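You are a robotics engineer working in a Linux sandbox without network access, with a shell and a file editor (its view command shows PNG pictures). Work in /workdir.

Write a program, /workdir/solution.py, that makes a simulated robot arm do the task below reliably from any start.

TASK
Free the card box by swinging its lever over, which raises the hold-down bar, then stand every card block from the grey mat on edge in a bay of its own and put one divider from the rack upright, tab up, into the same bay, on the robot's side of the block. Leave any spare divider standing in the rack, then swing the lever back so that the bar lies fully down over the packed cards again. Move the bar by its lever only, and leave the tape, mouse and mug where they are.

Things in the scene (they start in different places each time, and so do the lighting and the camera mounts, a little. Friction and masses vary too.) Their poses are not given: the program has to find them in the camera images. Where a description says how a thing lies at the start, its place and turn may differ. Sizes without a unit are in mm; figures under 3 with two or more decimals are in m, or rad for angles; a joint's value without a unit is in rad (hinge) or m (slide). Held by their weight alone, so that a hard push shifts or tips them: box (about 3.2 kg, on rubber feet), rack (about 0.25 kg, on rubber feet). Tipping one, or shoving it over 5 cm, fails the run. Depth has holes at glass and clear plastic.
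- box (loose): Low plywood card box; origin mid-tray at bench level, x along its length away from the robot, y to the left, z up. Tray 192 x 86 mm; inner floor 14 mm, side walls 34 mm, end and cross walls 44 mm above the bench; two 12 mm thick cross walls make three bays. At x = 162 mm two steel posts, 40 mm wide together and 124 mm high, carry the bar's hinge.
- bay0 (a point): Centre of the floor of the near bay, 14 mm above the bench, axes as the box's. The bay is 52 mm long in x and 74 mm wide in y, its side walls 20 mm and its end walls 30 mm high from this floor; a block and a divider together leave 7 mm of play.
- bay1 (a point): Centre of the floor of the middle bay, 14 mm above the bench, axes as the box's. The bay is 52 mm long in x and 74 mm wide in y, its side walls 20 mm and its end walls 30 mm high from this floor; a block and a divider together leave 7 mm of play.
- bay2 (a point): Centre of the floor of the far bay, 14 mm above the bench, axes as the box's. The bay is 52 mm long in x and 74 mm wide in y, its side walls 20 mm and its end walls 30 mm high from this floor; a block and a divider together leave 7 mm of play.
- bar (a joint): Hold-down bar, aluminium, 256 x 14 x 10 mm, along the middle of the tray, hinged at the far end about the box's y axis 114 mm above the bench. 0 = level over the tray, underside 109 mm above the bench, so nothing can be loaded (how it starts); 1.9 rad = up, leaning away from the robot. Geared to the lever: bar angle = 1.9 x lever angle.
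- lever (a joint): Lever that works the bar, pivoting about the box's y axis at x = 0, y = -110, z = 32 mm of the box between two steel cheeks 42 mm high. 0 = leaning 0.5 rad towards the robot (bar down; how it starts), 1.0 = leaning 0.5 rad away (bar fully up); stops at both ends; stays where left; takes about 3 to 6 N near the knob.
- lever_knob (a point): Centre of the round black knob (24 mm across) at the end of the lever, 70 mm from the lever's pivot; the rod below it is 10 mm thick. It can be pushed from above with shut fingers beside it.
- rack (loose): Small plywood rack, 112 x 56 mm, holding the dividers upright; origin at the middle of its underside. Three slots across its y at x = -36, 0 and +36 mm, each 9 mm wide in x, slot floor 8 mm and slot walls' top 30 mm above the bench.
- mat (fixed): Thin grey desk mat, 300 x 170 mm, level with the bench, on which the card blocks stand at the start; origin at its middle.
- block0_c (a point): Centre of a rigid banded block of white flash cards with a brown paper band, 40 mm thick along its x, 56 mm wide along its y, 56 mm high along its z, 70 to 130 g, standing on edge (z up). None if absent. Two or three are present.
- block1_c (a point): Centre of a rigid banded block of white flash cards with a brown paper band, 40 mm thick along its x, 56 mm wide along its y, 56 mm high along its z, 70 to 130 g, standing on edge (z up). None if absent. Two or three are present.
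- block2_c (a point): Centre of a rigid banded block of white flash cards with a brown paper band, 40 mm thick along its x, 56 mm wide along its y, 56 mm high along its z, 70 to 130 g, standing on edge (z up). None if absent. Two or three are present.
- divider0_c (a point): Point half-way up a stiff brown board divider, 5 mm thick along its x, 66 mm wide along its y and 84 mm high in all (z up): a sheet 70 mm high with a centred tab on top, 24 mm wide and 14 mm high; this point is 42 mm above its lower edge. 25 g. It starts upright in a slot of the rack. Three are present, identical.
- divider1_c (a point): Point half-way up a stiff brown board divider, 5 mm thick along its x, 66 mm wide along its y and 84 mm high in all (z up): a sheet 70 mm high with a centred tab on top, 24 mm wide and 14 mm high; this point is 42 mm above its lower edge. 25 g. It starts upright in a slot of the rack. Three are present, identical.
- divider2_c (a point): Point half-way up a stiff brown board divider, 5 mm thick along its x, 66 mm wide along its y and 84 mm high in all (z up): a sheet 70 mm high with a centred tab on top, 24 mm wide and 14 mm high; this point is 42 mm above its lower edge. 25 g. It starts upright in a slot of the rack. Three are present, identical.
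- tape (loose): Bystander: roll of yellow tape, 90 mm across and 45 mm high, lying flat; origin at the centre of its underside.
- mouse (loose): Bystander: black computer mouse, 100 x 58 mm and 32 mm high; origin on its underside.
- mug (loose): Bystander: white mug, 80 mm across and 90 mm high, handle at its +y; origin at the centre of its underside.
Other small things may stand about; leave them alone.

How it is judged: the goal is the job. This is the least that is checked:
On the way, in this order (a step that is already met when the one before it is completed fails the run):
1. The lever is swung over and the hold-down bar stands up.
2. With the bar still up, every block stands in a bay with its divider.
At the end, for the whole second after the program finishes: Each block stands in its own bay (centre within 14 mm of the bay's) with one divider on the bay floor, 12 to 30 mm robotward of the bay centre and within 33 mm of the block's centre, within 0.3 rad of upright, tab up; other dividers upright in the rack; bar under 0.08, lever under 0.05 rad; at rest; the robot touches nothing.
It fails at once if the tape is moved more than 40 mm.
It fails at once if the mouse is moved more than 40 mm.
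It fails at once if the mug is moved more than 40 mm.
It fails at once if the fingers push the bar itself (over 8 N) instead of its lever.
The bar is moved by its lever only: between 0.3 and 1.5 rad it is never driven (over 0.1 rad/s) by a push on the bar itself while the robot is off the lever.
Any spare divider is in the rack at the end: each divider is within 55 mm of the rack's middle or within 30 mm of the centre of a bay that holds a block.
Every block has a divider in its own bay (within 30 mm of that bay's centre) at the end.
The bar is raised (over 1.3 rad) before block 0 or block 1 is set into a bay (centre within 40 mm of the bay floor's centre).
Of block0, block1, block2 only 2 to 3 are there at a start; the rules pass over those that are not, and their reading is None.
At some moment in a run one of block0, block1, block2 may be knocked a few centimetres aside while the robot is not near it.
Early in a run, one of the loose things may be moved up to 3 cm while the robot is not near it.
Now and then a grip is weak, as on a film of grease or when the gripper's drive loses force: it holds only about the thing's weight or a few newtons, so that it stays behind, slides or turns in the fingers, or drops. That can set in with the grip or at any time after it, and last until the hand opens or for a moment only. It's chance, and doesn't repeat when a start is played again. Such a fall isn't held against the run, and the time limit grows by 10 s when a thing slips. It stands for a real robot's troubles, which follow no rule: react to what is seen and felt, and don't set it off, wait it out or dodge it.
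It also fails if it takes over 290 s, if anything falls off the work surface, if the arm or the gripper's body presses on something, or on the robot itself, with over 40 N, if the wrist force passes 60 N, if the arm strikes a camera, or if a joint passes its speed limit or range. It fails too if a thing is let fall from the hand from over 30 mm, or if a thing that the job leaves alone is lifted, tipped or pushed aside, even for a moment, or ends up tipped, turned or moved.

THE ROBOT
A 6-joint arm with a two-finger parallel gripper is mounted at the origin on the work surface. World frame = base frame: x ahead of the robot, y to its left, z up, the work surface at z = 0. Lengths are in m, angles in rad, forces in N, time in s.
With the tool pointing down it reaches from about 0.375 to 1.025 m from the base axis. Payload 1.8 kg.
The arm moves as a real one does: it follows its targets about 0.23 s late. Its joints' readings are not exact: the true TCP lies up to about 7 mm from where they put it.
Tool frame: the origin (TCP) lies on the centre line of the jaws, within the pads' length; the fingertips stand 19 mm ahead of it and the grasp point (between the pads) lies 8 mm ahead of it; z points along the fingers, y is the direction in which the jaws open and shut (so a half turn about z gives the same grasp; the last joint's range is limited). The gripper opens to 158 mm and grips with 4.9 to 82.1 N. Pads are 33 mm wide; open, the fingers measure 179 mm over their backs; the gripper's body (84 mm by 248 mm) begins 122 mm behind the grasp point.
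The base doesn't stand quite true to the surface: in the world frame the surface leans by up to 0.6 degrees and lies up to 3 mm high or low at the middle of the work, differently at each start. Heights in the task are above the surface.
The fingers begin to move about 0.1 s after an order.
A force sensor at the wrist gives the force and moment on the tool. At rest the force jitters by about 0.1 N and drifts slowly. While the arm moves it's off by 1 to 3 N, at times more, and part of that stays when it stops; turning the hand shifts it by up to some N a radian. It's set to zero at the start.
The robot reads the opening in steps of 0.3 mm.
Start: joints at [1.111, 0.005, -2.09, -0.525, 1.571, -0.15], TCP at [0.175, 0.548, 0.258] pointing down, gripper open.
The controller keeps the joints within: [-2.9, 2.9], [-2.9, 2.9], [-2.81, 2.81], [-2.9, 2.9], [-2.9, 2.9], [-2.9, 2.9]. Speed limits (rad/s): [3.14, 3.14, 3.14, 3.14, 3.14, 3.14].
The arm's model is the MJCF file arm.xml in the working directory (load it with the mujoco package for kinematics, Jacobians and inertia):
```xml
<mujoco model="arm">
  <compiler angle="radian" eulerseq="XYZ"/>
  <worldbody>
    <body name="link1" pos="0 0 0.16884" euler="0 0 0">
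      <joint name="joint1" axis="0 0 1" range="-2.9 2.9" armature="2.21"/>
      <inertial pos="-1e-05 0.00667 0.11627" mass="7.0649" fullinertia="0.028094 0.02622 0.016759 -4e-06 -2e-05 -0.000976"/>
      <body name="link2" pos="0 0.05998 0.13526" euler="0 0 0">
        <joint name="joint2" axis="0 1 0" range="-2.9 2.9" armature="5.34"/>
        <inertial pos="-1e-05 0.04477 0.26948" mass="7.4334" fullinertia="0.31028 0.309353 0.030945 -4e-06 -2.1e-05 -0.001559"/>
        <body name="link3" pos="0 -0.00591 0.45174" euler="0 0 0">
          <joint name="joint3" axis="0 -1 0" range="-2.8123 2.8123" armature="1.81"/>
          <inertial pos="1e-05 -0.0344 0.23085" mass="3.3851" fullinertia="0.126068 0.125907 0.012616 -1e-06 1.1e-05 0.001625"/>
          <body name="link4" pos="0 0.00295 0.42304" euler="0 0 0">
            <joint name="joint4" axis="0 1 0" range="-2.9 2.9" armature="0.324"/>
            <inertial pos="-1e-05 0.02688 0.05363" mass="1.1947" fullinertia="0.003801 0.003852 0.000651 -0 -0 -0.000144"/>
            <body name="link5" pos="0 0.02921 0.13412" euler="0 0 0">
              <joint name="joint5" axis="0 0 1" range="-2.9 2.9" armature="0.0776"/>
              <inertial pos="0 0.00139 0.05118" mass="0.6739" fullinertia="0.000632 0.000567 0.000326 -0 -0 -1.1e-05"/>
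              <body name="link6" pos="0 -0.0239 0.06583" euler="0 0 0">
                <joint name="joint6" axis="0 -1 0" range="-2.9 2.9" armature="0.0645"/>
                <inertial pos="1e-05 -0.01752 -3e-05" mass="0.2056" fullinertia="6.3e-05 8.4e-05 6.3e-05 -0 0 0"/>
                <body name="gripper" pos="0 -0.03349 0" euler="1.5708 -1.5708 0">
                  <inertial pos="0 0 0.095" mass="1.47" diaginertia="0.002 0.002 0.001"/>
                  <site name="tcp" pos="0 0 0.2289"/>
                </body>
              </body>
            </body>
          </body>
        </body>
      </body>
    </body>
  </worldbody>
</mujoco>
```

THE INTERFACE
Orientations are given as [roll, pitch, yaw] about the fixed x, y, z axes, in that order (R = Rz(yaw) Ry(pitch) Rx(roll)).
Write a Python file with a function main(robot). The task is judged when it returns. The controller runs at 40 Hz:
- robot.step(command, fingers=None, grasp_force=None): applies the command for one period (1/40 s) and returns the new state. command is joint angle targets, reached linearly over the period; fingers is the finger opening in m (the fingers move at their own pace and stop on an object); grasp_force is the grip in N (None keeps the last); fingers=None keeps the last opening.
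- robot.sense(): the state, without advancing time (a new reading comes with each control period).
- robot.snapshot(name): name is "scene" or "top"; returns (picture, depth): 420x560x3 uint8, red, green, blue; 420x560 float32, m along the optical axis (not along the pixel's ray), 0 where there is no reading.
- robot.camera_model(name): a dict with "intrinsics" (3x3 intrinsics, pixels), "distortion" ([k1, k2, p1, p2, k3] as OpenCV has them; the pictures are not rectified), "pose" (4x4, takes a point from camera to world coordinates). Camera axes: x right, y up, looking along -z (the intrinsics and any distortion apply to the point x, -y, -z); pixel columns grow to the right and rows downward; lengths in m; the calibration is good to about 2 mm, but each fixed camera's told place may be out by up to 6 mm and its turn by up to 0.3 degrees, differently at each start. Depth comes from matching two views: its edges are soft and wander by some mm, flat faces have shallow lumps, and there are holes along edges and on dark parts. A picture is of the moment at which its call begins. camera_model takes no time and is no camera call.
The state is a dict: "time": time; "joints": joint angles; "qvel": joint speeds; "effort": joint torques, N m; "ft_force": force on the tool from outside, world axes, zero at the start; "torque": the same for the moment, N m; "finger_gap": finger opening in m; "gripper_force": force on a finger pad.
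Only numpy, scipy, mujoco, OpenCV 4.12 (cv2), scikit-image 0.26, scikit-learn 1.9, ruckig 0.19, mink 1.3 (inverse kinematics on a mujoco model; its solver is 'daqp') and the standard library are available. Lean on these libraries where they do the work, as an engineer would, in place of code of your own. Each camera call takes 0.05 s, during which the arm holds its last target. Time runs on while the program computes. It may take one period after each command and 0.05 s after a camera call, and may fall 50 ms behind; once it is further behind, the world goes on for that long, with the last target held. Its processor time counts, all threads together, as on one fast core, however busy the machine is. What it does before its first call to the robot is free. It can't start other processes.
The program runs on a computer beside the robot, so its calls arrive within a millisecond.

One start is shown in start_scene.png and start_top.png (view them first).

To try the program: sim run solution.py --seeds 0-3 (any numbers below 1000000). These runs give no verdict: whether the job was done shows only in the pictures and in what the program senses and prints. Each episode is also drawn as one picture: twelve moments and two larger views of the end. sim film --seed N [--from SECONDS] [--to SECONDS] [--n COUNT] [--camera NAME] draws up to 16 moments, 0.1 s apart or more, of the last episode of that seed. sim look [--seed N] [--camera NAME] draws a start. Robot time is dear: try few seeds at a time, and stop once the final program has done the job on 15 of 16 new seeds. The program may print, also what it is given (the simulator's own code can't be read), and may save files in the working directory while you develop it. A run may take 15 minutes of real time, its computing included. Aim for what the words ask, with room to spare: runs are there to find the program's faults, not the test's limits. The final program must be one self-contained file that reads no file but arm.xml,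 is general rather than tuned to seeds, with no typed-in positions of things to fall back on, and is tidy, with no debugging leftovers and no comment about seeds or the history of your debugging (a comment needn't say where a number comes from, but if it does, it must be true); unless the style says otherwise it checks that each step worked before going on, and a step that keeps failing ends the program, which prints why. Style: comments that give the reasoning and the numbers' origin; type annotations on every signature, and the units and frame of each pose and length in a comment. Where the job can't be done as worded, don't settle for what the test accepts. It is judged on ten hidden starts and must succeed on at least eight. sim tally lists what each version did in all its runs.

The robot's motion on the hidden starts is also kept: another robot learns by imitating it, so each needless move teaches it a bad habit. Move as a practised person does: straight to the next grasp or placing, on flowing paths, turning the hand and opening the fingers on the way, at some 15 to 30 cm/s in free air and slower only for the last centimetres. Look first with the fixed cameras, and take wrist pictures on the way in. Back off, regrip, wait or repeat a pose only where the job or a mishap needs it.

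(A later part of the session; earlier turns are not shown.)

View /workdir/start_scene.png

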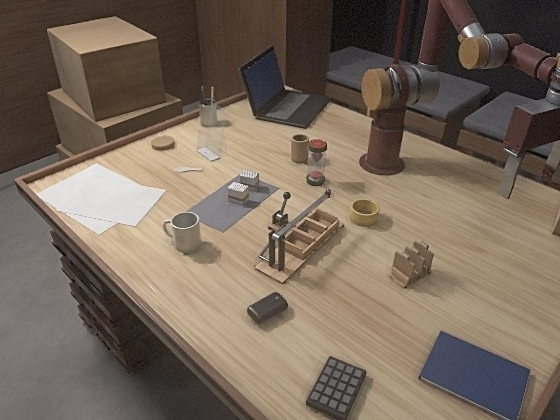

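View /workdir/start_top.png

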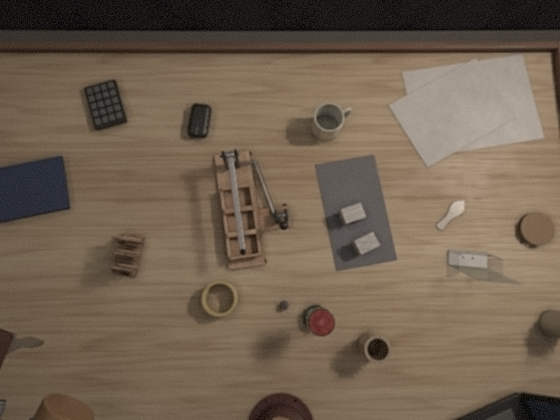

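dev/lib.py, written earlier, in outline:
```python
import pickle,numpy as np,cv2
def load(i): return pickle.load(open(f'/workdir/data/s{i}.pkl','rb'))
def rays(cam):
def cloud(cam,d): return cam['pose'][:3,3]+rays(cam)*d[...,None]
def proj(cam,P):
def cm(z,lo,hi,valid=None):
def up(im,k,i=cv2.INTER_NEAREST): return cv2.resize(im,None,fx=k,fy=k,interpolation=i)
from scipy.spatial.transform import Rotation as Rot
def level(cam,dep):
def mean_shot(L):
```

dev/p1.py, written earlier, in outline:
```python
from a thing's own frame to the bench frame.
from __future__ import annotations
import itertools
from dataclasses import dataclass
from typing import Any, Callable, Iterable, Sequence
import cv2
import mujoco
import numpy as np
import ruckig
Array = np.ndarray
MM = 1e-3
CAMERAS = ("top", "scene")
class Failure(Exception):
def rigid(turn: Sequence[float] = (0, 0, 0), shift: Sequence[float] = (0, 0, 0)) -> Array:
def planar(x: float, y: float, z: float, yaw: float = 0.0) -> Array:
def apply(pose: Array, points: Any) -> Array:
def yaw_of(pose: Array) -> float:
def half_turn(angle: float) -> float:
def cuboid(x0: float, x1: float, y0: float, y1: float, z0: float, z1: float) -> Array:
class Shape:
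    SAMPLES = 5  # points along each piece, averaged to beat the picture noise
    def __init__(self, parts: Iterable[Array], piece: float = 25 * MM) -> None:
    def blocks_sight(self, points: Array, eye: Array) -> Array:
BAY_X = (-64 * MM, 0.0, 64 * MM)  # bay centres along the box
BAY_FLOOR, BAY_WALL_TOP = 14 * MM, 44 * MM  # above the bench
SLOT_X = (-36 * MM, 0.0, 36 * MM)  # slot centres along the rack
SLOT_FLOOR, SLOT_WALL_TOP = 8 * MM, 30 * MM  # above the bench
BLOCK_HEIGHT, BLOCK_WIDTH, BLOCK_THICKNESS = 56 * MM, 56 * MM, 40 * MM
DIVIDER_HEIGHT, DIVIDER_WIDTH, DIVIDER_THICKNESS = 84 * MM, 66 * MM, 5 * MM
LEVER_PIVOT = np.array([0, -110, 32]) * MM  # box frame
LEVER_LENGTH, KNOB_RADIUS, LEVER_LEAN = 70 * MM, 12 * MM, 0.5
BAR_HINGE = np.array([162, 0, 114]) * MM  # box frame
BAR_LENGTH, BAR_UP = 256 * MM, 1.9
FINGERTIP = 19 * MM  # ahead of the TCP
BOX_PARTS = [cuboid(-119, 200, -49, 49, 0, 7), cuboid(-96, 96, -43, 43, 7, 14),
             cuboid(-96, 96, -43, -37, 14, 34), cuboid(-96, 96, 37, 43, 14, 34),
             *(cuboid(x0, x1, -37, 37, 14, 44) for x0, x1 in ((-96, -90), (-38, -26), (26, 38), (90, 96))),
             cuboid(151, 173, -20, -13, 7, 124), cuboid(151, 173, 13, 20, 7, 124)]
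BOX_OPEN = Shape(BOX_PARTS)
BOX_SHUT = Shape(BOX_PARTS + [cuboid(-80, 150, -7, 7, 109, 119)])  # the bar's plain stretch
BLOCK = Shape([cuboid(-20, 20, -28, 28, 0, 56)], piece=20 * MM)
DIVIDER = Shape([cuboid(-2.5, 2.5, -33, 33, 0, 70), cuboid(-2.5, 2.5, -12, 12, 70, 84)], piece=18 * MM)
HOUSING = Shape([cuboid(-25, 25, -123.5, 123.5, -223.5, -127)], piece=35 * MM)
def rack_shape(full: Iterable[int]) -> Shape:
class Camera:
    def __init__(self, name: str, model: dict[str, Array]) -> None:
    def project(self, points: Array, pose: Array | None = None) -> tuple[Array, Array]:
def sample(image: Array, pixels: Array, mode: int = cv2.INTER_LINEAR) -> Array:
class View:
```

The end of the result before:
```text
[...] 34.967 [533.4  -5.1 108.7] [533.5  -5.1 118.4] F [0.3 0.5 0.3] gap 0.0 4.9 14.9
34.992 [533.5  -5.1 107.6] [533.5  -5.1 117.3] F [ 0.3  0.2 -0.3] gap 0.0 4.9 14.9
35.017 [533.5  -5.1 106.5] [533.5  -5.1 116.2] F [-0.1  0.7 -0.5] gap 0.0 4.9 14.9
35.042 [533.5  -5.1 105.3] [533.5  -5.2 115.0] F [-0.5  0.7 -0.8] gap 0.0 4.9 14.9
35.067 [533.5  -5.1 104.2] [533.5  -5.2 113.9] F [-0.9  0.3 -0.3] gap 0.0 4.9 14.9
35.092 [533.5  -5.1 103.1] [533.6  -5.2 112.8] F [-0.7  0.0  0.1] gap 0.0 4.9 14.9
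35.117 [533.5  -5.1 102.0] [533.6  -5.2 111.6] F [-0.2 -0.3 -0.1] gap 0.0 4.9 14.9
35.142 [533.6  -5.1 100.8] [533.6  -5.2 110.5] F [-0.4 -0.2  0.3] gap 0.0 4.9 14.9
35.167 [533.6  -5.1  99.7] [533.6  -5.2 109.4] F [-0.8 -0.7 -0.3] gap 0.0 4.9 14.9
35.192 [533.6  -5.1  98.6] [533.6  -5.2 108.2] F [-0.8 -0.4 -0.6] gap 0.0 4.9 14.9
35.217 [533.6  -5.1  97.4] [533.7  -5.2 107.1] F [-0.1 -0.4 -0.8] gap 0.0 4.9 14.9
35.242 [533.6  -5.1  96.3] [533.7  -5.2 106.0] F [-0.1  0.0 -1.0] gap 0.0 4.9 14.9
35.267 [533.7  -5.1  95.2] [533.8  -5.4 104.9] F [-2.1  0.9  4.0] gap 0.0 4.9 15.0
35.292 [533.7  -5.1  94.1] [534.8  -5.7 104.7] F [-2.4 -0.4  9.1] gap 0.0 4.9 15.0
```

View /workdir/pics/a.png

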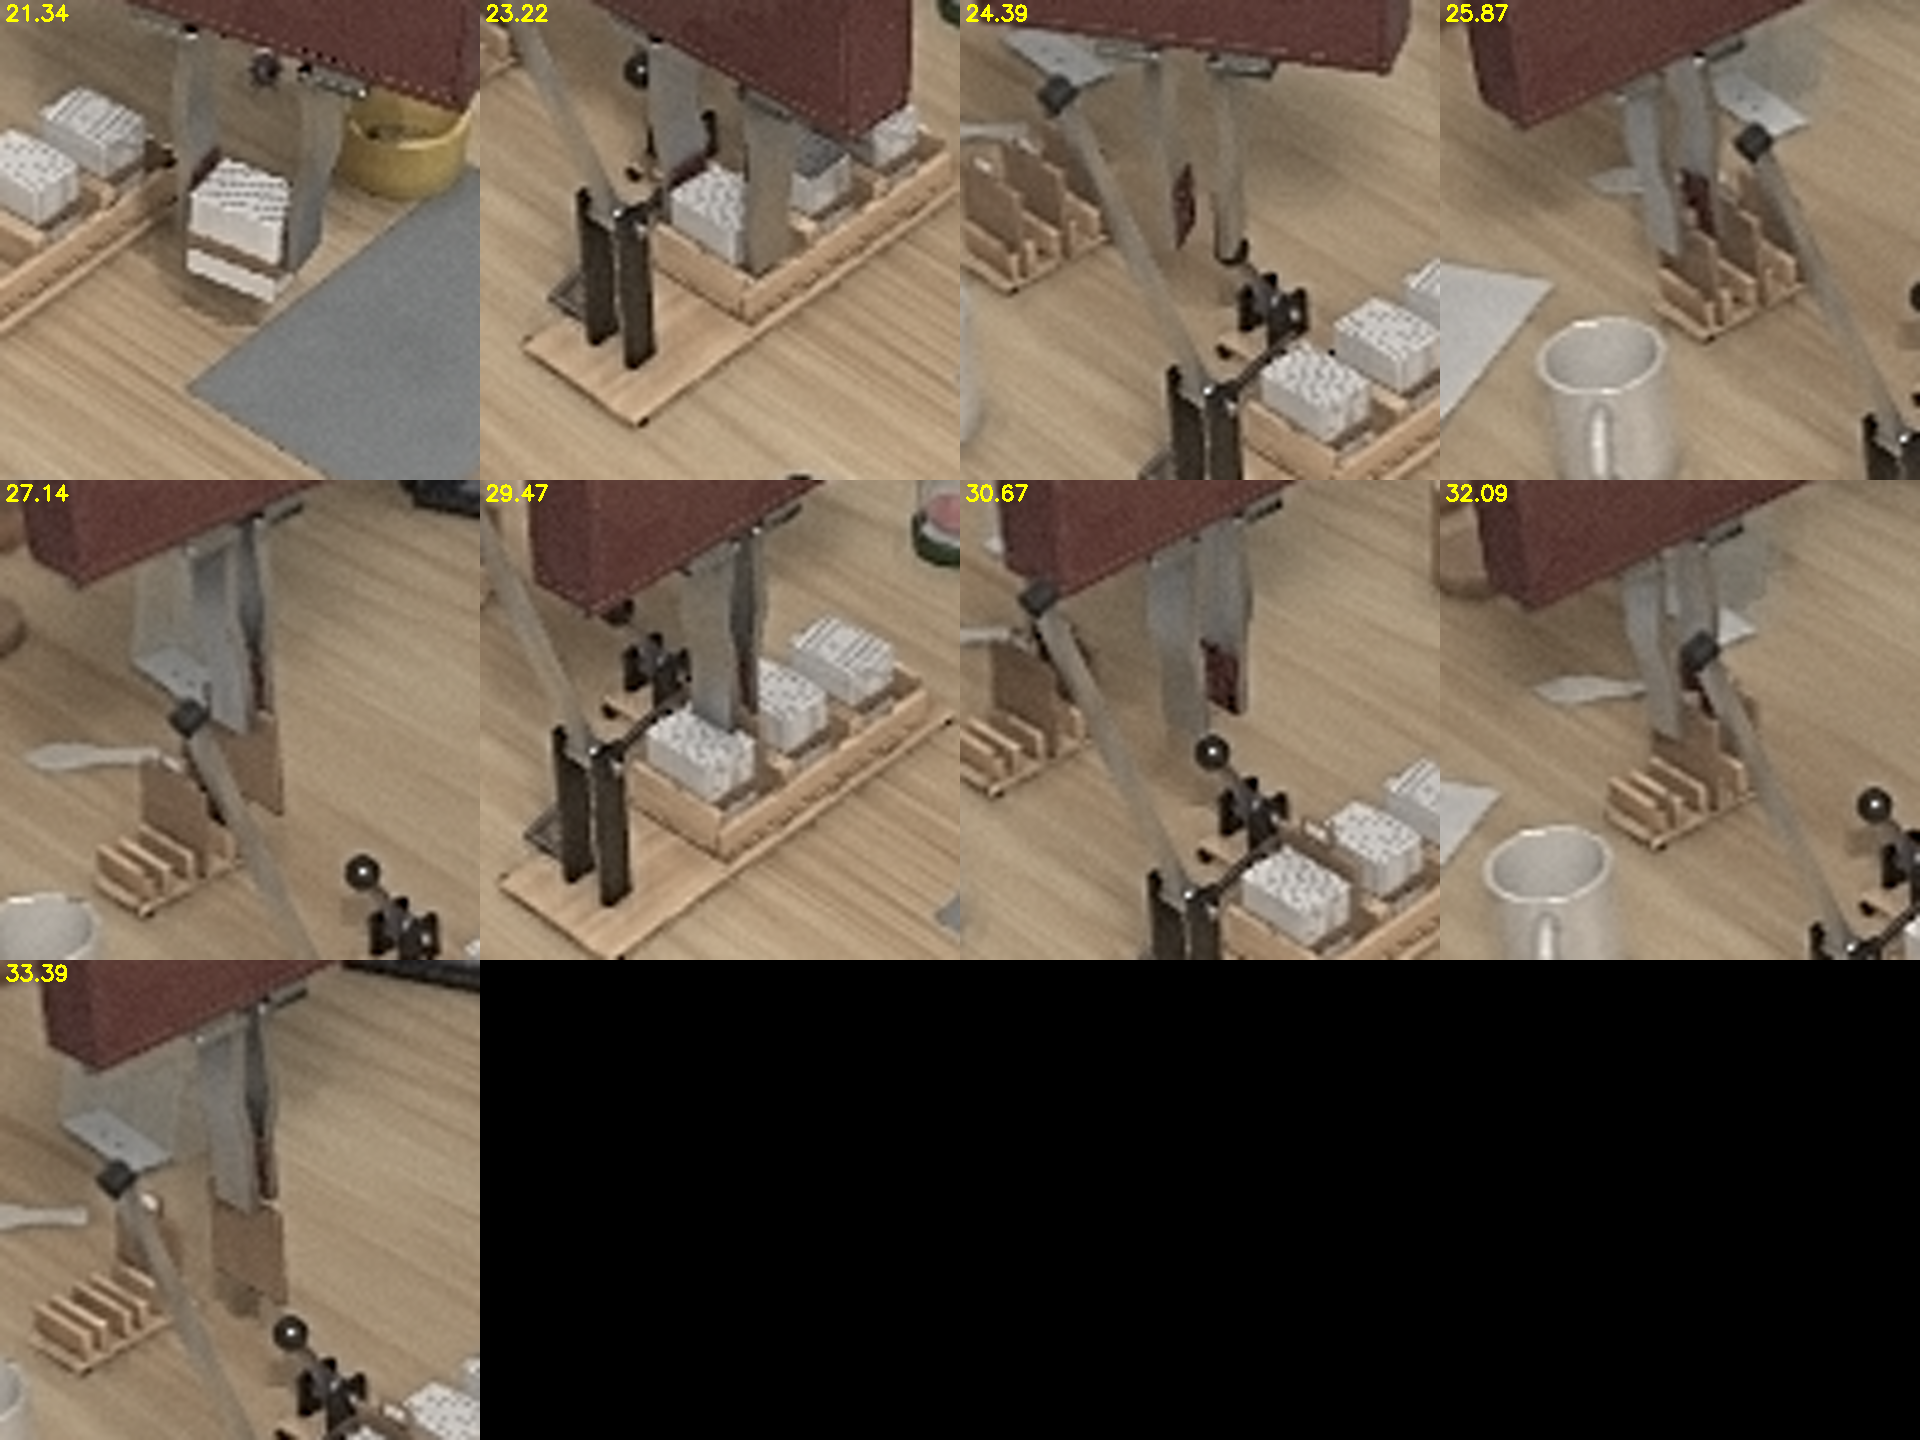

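```bash
cd /workdir; cat > dev/servo.py <<'E'
from lib import *
import sys
from scipy.optimize import least_squares
np.set_printoptions(precision=4,suppress=True,linewidth=200)
def get(f):
    d=pickle.load(open(f,'rb'))['log']
    t=np.array([x[2]['time'] for x in d]); C=np.array([x[0] if len(x[0])==6 else x[1] for x in d]); Q=np.array([x[2]['joints'] for x in d])
    # command timeline: held, then linear over the last 25 ms
    tt=np.c_[t-.0249,t].ravel(); CC=np.stack([np.r_[C[:1],C[:-1]],C],1).reshape(-1,6); return t,tt,CC,Q
def sim(P,t,tt,CC,Q,dt=.005):
    # P: (n,6 params,6 joints)
    T=np.arange(t[0],t[-1]+dt,dt); n=len(P)
    U=np.array([[np.interp(T-P[k,0,j],tt,CC[:,j]) for j in range(6)] for k in range(n)]).transpose(2,0,1)
    r=np.tile(Q[0],(n,1)); q=r.copy(); i=0*q; out=np.zeros((len(T),n,6)); _,t1,F,ti,td,ff=P.transpose(1,0,2)
    for k in range(len(T)):
        v=(U[k]-r)/t1; r=r+v*dt; e=r-q; i=i+e*dt/ti; x=e+i+ff*td*v
        q=q+(x-np.clip(x,-F,F))/td*dt; out[k]=q
    return np.array([[np.interp(t,T,out[:,k,j]) for j in range(6)] for k in range(n)]).transpose(0,2,1)
if __name__=='__main__':
  for f in sys.argv[1:]:
    D=get(f); t,Q=D[0],D[3]; P=np.tile(np.array([.08,.1,.003,.25,.04,.3])[:,None],(1,6)); lo=np.array([0,.01,0,.03,.006,-1])[:,None]; lam=np.full(6,1e-2); m=t>t[0]+1
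    for it in range(14):
        h=np.array([.002,.002,.0001,.01,.002,.02]); PP=np.array([P]+[P+np.eye(6)[k][:,None]*h[k] for k in range(6)]); R=(sim(PP,*D)-Q)[:,m]
        for j in range(6):
            J=(R[1:,:,j]-R[0,:,j]).T; w=1/(1+(R[0,:,j]/.002)**2); H=(J.T*w)@J; P[:,j]-=np.clip(np.linalg.solve(H+.02*np.diag(np.diag(H))+1e-9*np.eye(6),J.T@(w*R[0,:,j])),-8,8)*h
        P=np.maximum(P,lo)
    print(f,'\ndelay,t1,F,ti,td,ff\n',P,R[0].std(0)*1e3)
  P0=P.copy(); P0[2]=0; R=sim(np.array([P,P0]),*D)
  cv2.imwrite('pics/a.png',plot([[(Q-R[1])[:,j]*1e3,(R[0]-R[1])[:,j]*1e3] for j in range(4)],t,H=300))
E
python dev/servo.py data/g_3.pkl runs/s3/log.pkl
cat > dev/lat.py <<'E'
import sys,glob,pickle; from p1 import *
np.set_printoptions(precision=2,suppress=True,linewidth=200)
d=pickle.load(open(f'runs/s{sys.argv[1]}/log.pkl','rb')); S=sum((pickle.load(open(f,'rb')) for f in sorted(glob.glob(f'runs/s{sys.argv[1]}/shots*'))),[])
cams={n:Camera(n,d['cams'][n]) for n in CAMERAS}; cal=Calibration(cams,Kinematics())
V=[View(cams[n],*r,st['joints']) for n,st,r in S]
for v in V[:2]: cal.see_bench(v)
first=True
for (n,st,r),v in list(zip(S,V))[2:]:
    if abs(st['qvel']).max()<.06: cal.see_hand(v,.016 if first else .005); first=False
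for (n,st,r),v in list(zip(S,V))[2:]:
    T=cal.tool(v.joints); vel=(cal.tool(v.joints+st['qvel']*1e-3)-T)[:3,3]*1e3; c=apply(T,[0,0,-.17]); e=Edges(v,HOUSING,T)
    if len(e.points)<8: continue
    A=np.eye(4); A[:3,:3]=T[:3,:3].T@v.camera.pose[:3,:3]; A[2,3]=-.17; e.points=apply(np.linalg.inv(A),e.points); f=fit([e],T@A,{0:.008,1:.008,5:.02},15); D=np.linalg.inv(T@A)@f
    print(f"{st['time']:.2f} {n:5s}",'vel',vel@v.camera.pose[:3,:2]*1e3,'off',D[:2,3]*1e3,round(yaw_of(D)*1e3,1))
E
python dev/lat.py 3
```

View /workdir/pics/a.png

```text
data/g_3.pkl 
delay,t1,F,ti,td,ff
 [[0.1003 0.1121 0.094  0.0986 0.0795 0.0861]
 [0.124  0.1286 0.1459 0.1351 0.0965 0.14  ]
 [0.0054 0.0034 0.0033 0.0049 0.0024 0.0011]
 [0.1654 0.3199 0.2819 0.6613 0.1873 0.3858]
 [0.1272 0.0755 0.0414 0.0514 0.0371 0.006 ]
 [0.9532 0.8998 0.8248 0.9753 0.3122 0.3923]] [0.3624 0.6377 0.764  1.003  0.2801 0.6124]
runs/s3/log.pkl 
delay,t1,F,ti,td,ff
 [[0.0929 0.1    0.1148 0.0807 0.2885 0.0818]
 [0.1392 0.1262 0.1226 0.1562 0.324  0.1444]
 [0.0054 0.0042 0.0039 0.0033 0.0005 0.002 ]
 [0.6421 0.3957 0.4953 0.2385 0.9508 0.8434]
 [0.1436 0.1676 0.0368 0.0165 0.006  0.1216]
 [1.0061 0.9992 1.3861 0.5721 0.9896 0.9895]] [1.8248 2.0576 2.1593 2.2523 1.1558 0.9921]
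1.97 top   vel [ 240.83 -115.42] off [-0.64  1.18] -1.5
2.07 scene vel [-285.6  -21.2] off [0.26 0.8 ] 5.5
2.92 top   vel [ 238.78 -121.29] off [-2.35  0.71] 8.5
3.02 scene vel [-273.86  -23.58] off [0.48 0.08] 3.2
6.19 top   vel [ 0.8  -0.33] off [0.25 0.06] 1.7
6.29 scene vel [-1.05 -0.64] off [ 0.59 -0.17] 1.3
7.99 top   vel [-226.07  146.37] off [0.89 1.45] -10.0
8.09 scene vel [286.15  32.58] off [0.74 0.52] 4.4
9.44 top   vel [ 4.88 13.8 ] off [0.82 2.28] 3.7
9.54 scene vel [2.85 3.96] off [-0.11 -0.52] 4.2
10.64 scene vel [-257.71  -58.8 ] off [ 0.04 -0.16] 1.7
12.47 top   vel [ 0.41 -2.33] off [ 0.08 -0.26] -0.5
12.57 scene vel [-4.04 -0.11] off [ 0.38 -0.33] -0.4
13.57 top   vel [-221.71   26.49] off [5.49 0.2 ] 3.3
13.67 scene vel [236.88  90.41] off [ 0.34 -0.12] -2.1
14.97 top   vel [-5.68  7.52] off [-0.32  3.74] 0.7
15.07 scene vel [4.94 8.33] off [-0.07 -0.61] 1.2
16.12 scene vel [-244.24  -77.82] off [ 0.25 -0.32] 0.7
17.89 top   vel [ 0.34 -2.91] off [-0.26  0.16] 0.0
17.99 scene vel [-2.96 -0.26] off [ 0.27 -0.3 ] -0.8
18.92 top   vel [-193.26    2.79] off [-0.27  0.18] 1.7
19.02 scene vel [199.54  93.93] off [0.43 0.06] 1.8
20.29 top   vel [-2.32  7.88] off [0.36 0.7 ] -4.7
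20.39 scene vel [2.14 9.45] off [ 0.24 -0.02] 3.1
21.34 scene vel [-229.84 -125.49] off [0.63 0.07] 1.8
23.12 top   vel [ 2.02 -4.14] off [-0.29 -0.11] -1.0
23.22 scene vel [-2.83  1.29] off [ 0.11 -0.17] -1.9
24.29 top   vel [252.7    3.26] off [-0.56 -0.73] -0.5
24.39 scene vel [-225.03 -143.85] off [0.79 0.55] 1.3
25.77 top   vel [ 4.38 -0.83] off [0.33 0.37] -2.0
25.87 scene vel [ 4.27 10.3 ] off [-0.24  0.19] -0.6
27.14 scene vel [223.29  95.96] off [0.2  0.76] 4.8
29.37 top   vel [-0.08 -4.42] off [-0.44  1.04] -5.9
29.47 scene vel [-23.58 -17.07] off [ 0.49 -0.1 ] 3.4
30.57 top   vel [260.67  -7.82] off [0.06 0.58] -1.6
30.67 scene vel [-206.43 -129.74] off [0.47 0.19] 2.2
31.99 top   vel [-0.16  9.11] off [ 0.41 -0.28] -1.6
32.09 scene vel [-2.86  6.23] off [-0.18  0.01] -0.1
33.39 scene vel [221.87  89.59] off [ 0.27 -0.03] 3.9
```

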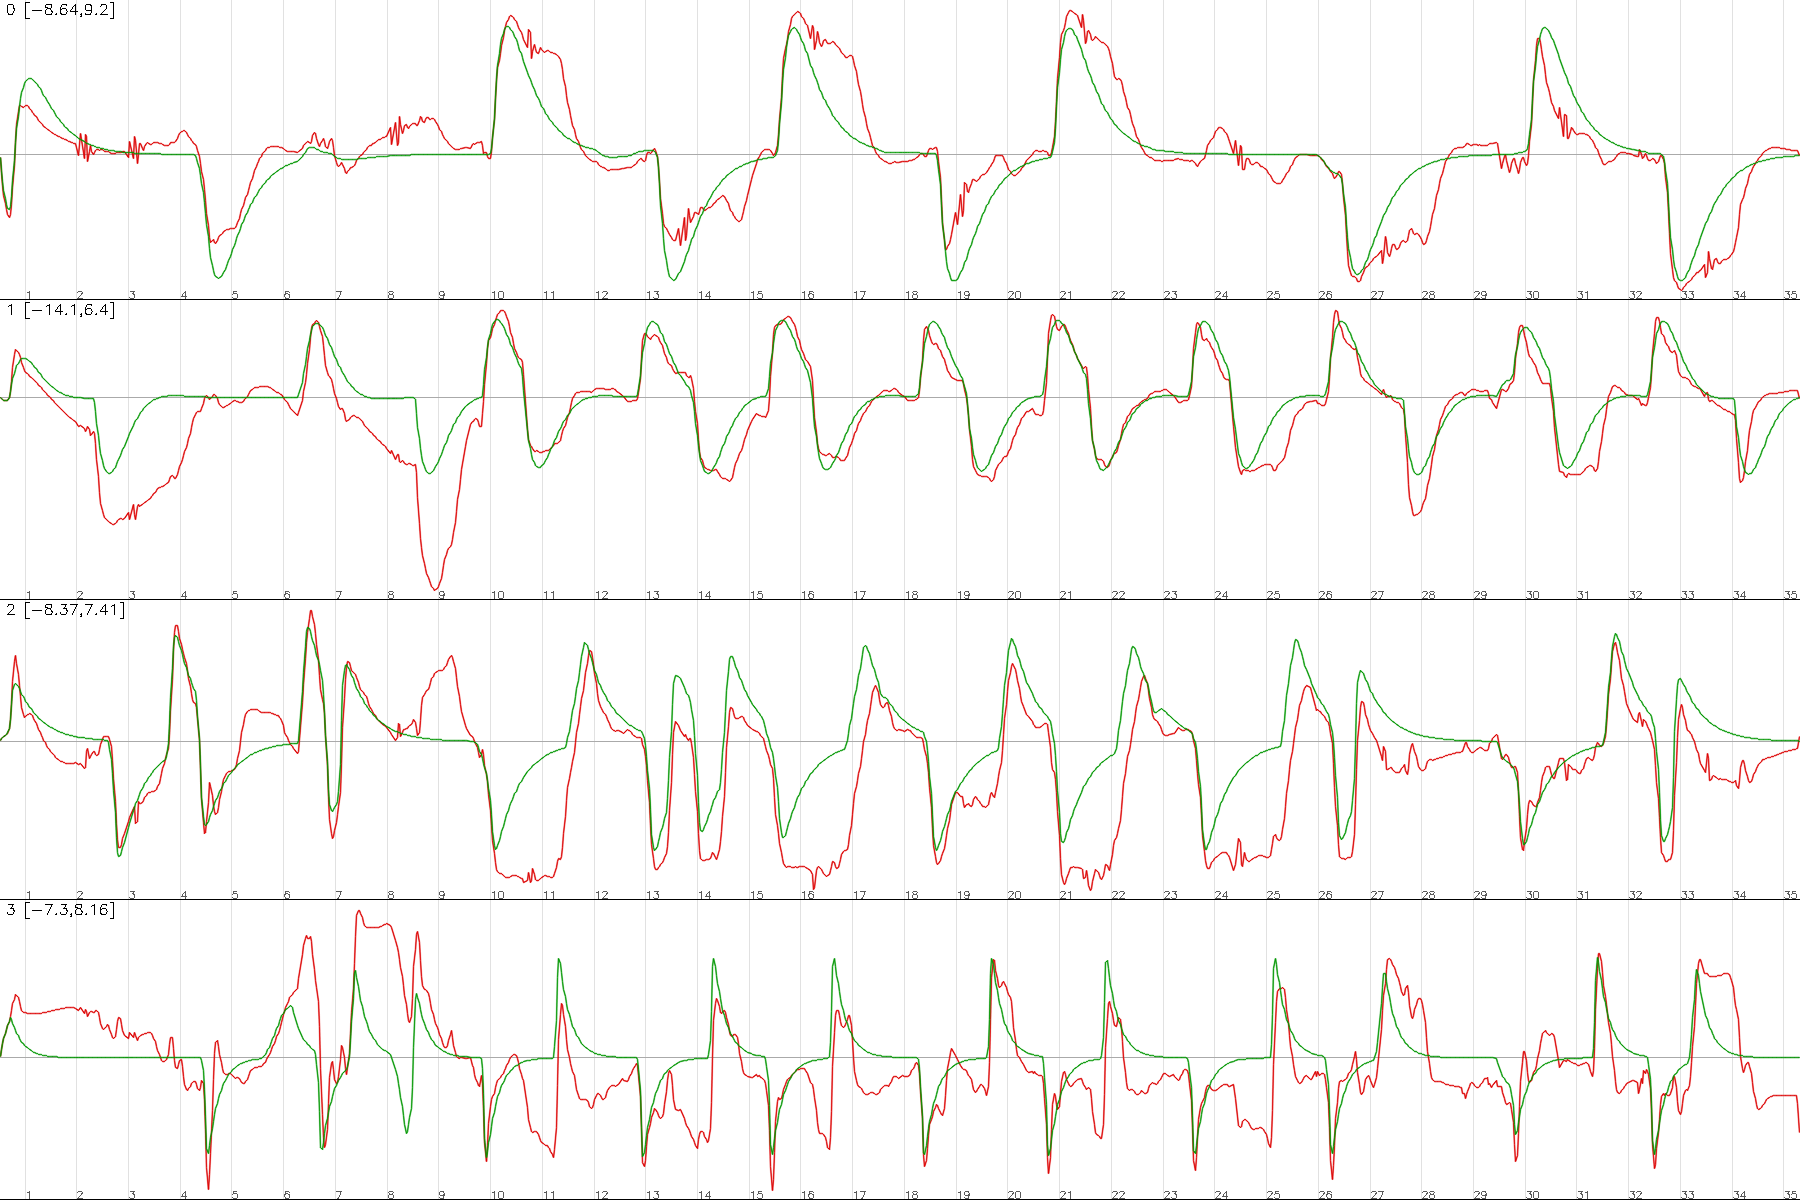

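```bash
cd /workdir; python - <<'E'
s=open('dev/servo.py').read()
s=s.replace("_,t1,F,ti,td,ff=P","_,t1,F,ti,td,ff,v0,vis=P").replace("i=i+e*dt/ti; x=e+i+ff*td*v","i=i+e*dt/ti/(1+(v/v0)**2); x=e+i+ff*td*v")
s=s.replace("[.08,.1,.003,.25,.04,.3]","[.1,.13,.004,.2,.06,1,.1,0]").replace("[0,.01,0,.03,.006,-1]","[0,.01,0,.03,.006,-1,.005,-1]").replace("[.002,.002,.0001,.01,.002,.02]","[.002,.002,.0001,.005,.002,.02,.003,.1]").replace("np.eye(6)[k]","np.eye(8)[k]").replace("for k in range(6)]); R","for k in range(8)]); R").replace("1e-9*np.eye(6)","1e-9*np.eye(8)")
open('dev/servo.py','w').write(s)
E
python dev/servo.py data/g_3.pkl runs/s3/log.pkl
```

View /workdir/pics/a.png

```text
data/g_3.pkl 
delay,t1,F,ti,td,ff
 [[ 0.1044  0.126   0.0817  0.052   0.0997  0.0882]
 [ 0.1183  0.1159  0.1429  0.1011  0.1271  0.1365]
 [ 0.0052  0.003   0.0043  0.0053  0.0029  0.0012]
 [ 0.1627  0.2694  0.1855  0.352   0.1519  0.2694]
 [ 0.0725  0.0918  0.0201  0.0568  0.0475  0.006 ]
 [ 0.9759  0.9833  0.3301 -0.1659  1.0035  0.505 ]
 [ 0.1424  0.436   0.0954  0.0227  0.1     0.3912]
 [ 0.      0.      0.      0.      0.      0.    ]] [0.3387 0.7086 0.6092 0.7753 0.2801 0.5703]
runs/s3/log.pkl 
delay,t1,F,ti,td,ff
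 [[0.0988 0.1042 0.1036 0.0839 0.2972 0.0832]
 [0.1299 0.1197 0.113  0.1482 0.354  0.1272]
 [0.0064 0.0043 0.0038 0.0024 0.     0.0017]
 [0.2599 0.3356 0.1872 0.5015 0.0743 0.6706]
 [0.284  0.2273 0.0377 0.0173 0.0421 0.0929]
 [1.0156 0.9965 0.7792 0.6814 2.5917 0.8304]
 [0.1635 0.4088 0.005  0.436  0.1269 0.1117]
 [0.     0.     0.     0.     0.     0.    ]] [1.4782 1.8242 1.4615 2.2307 1.1722 0.8364]
```

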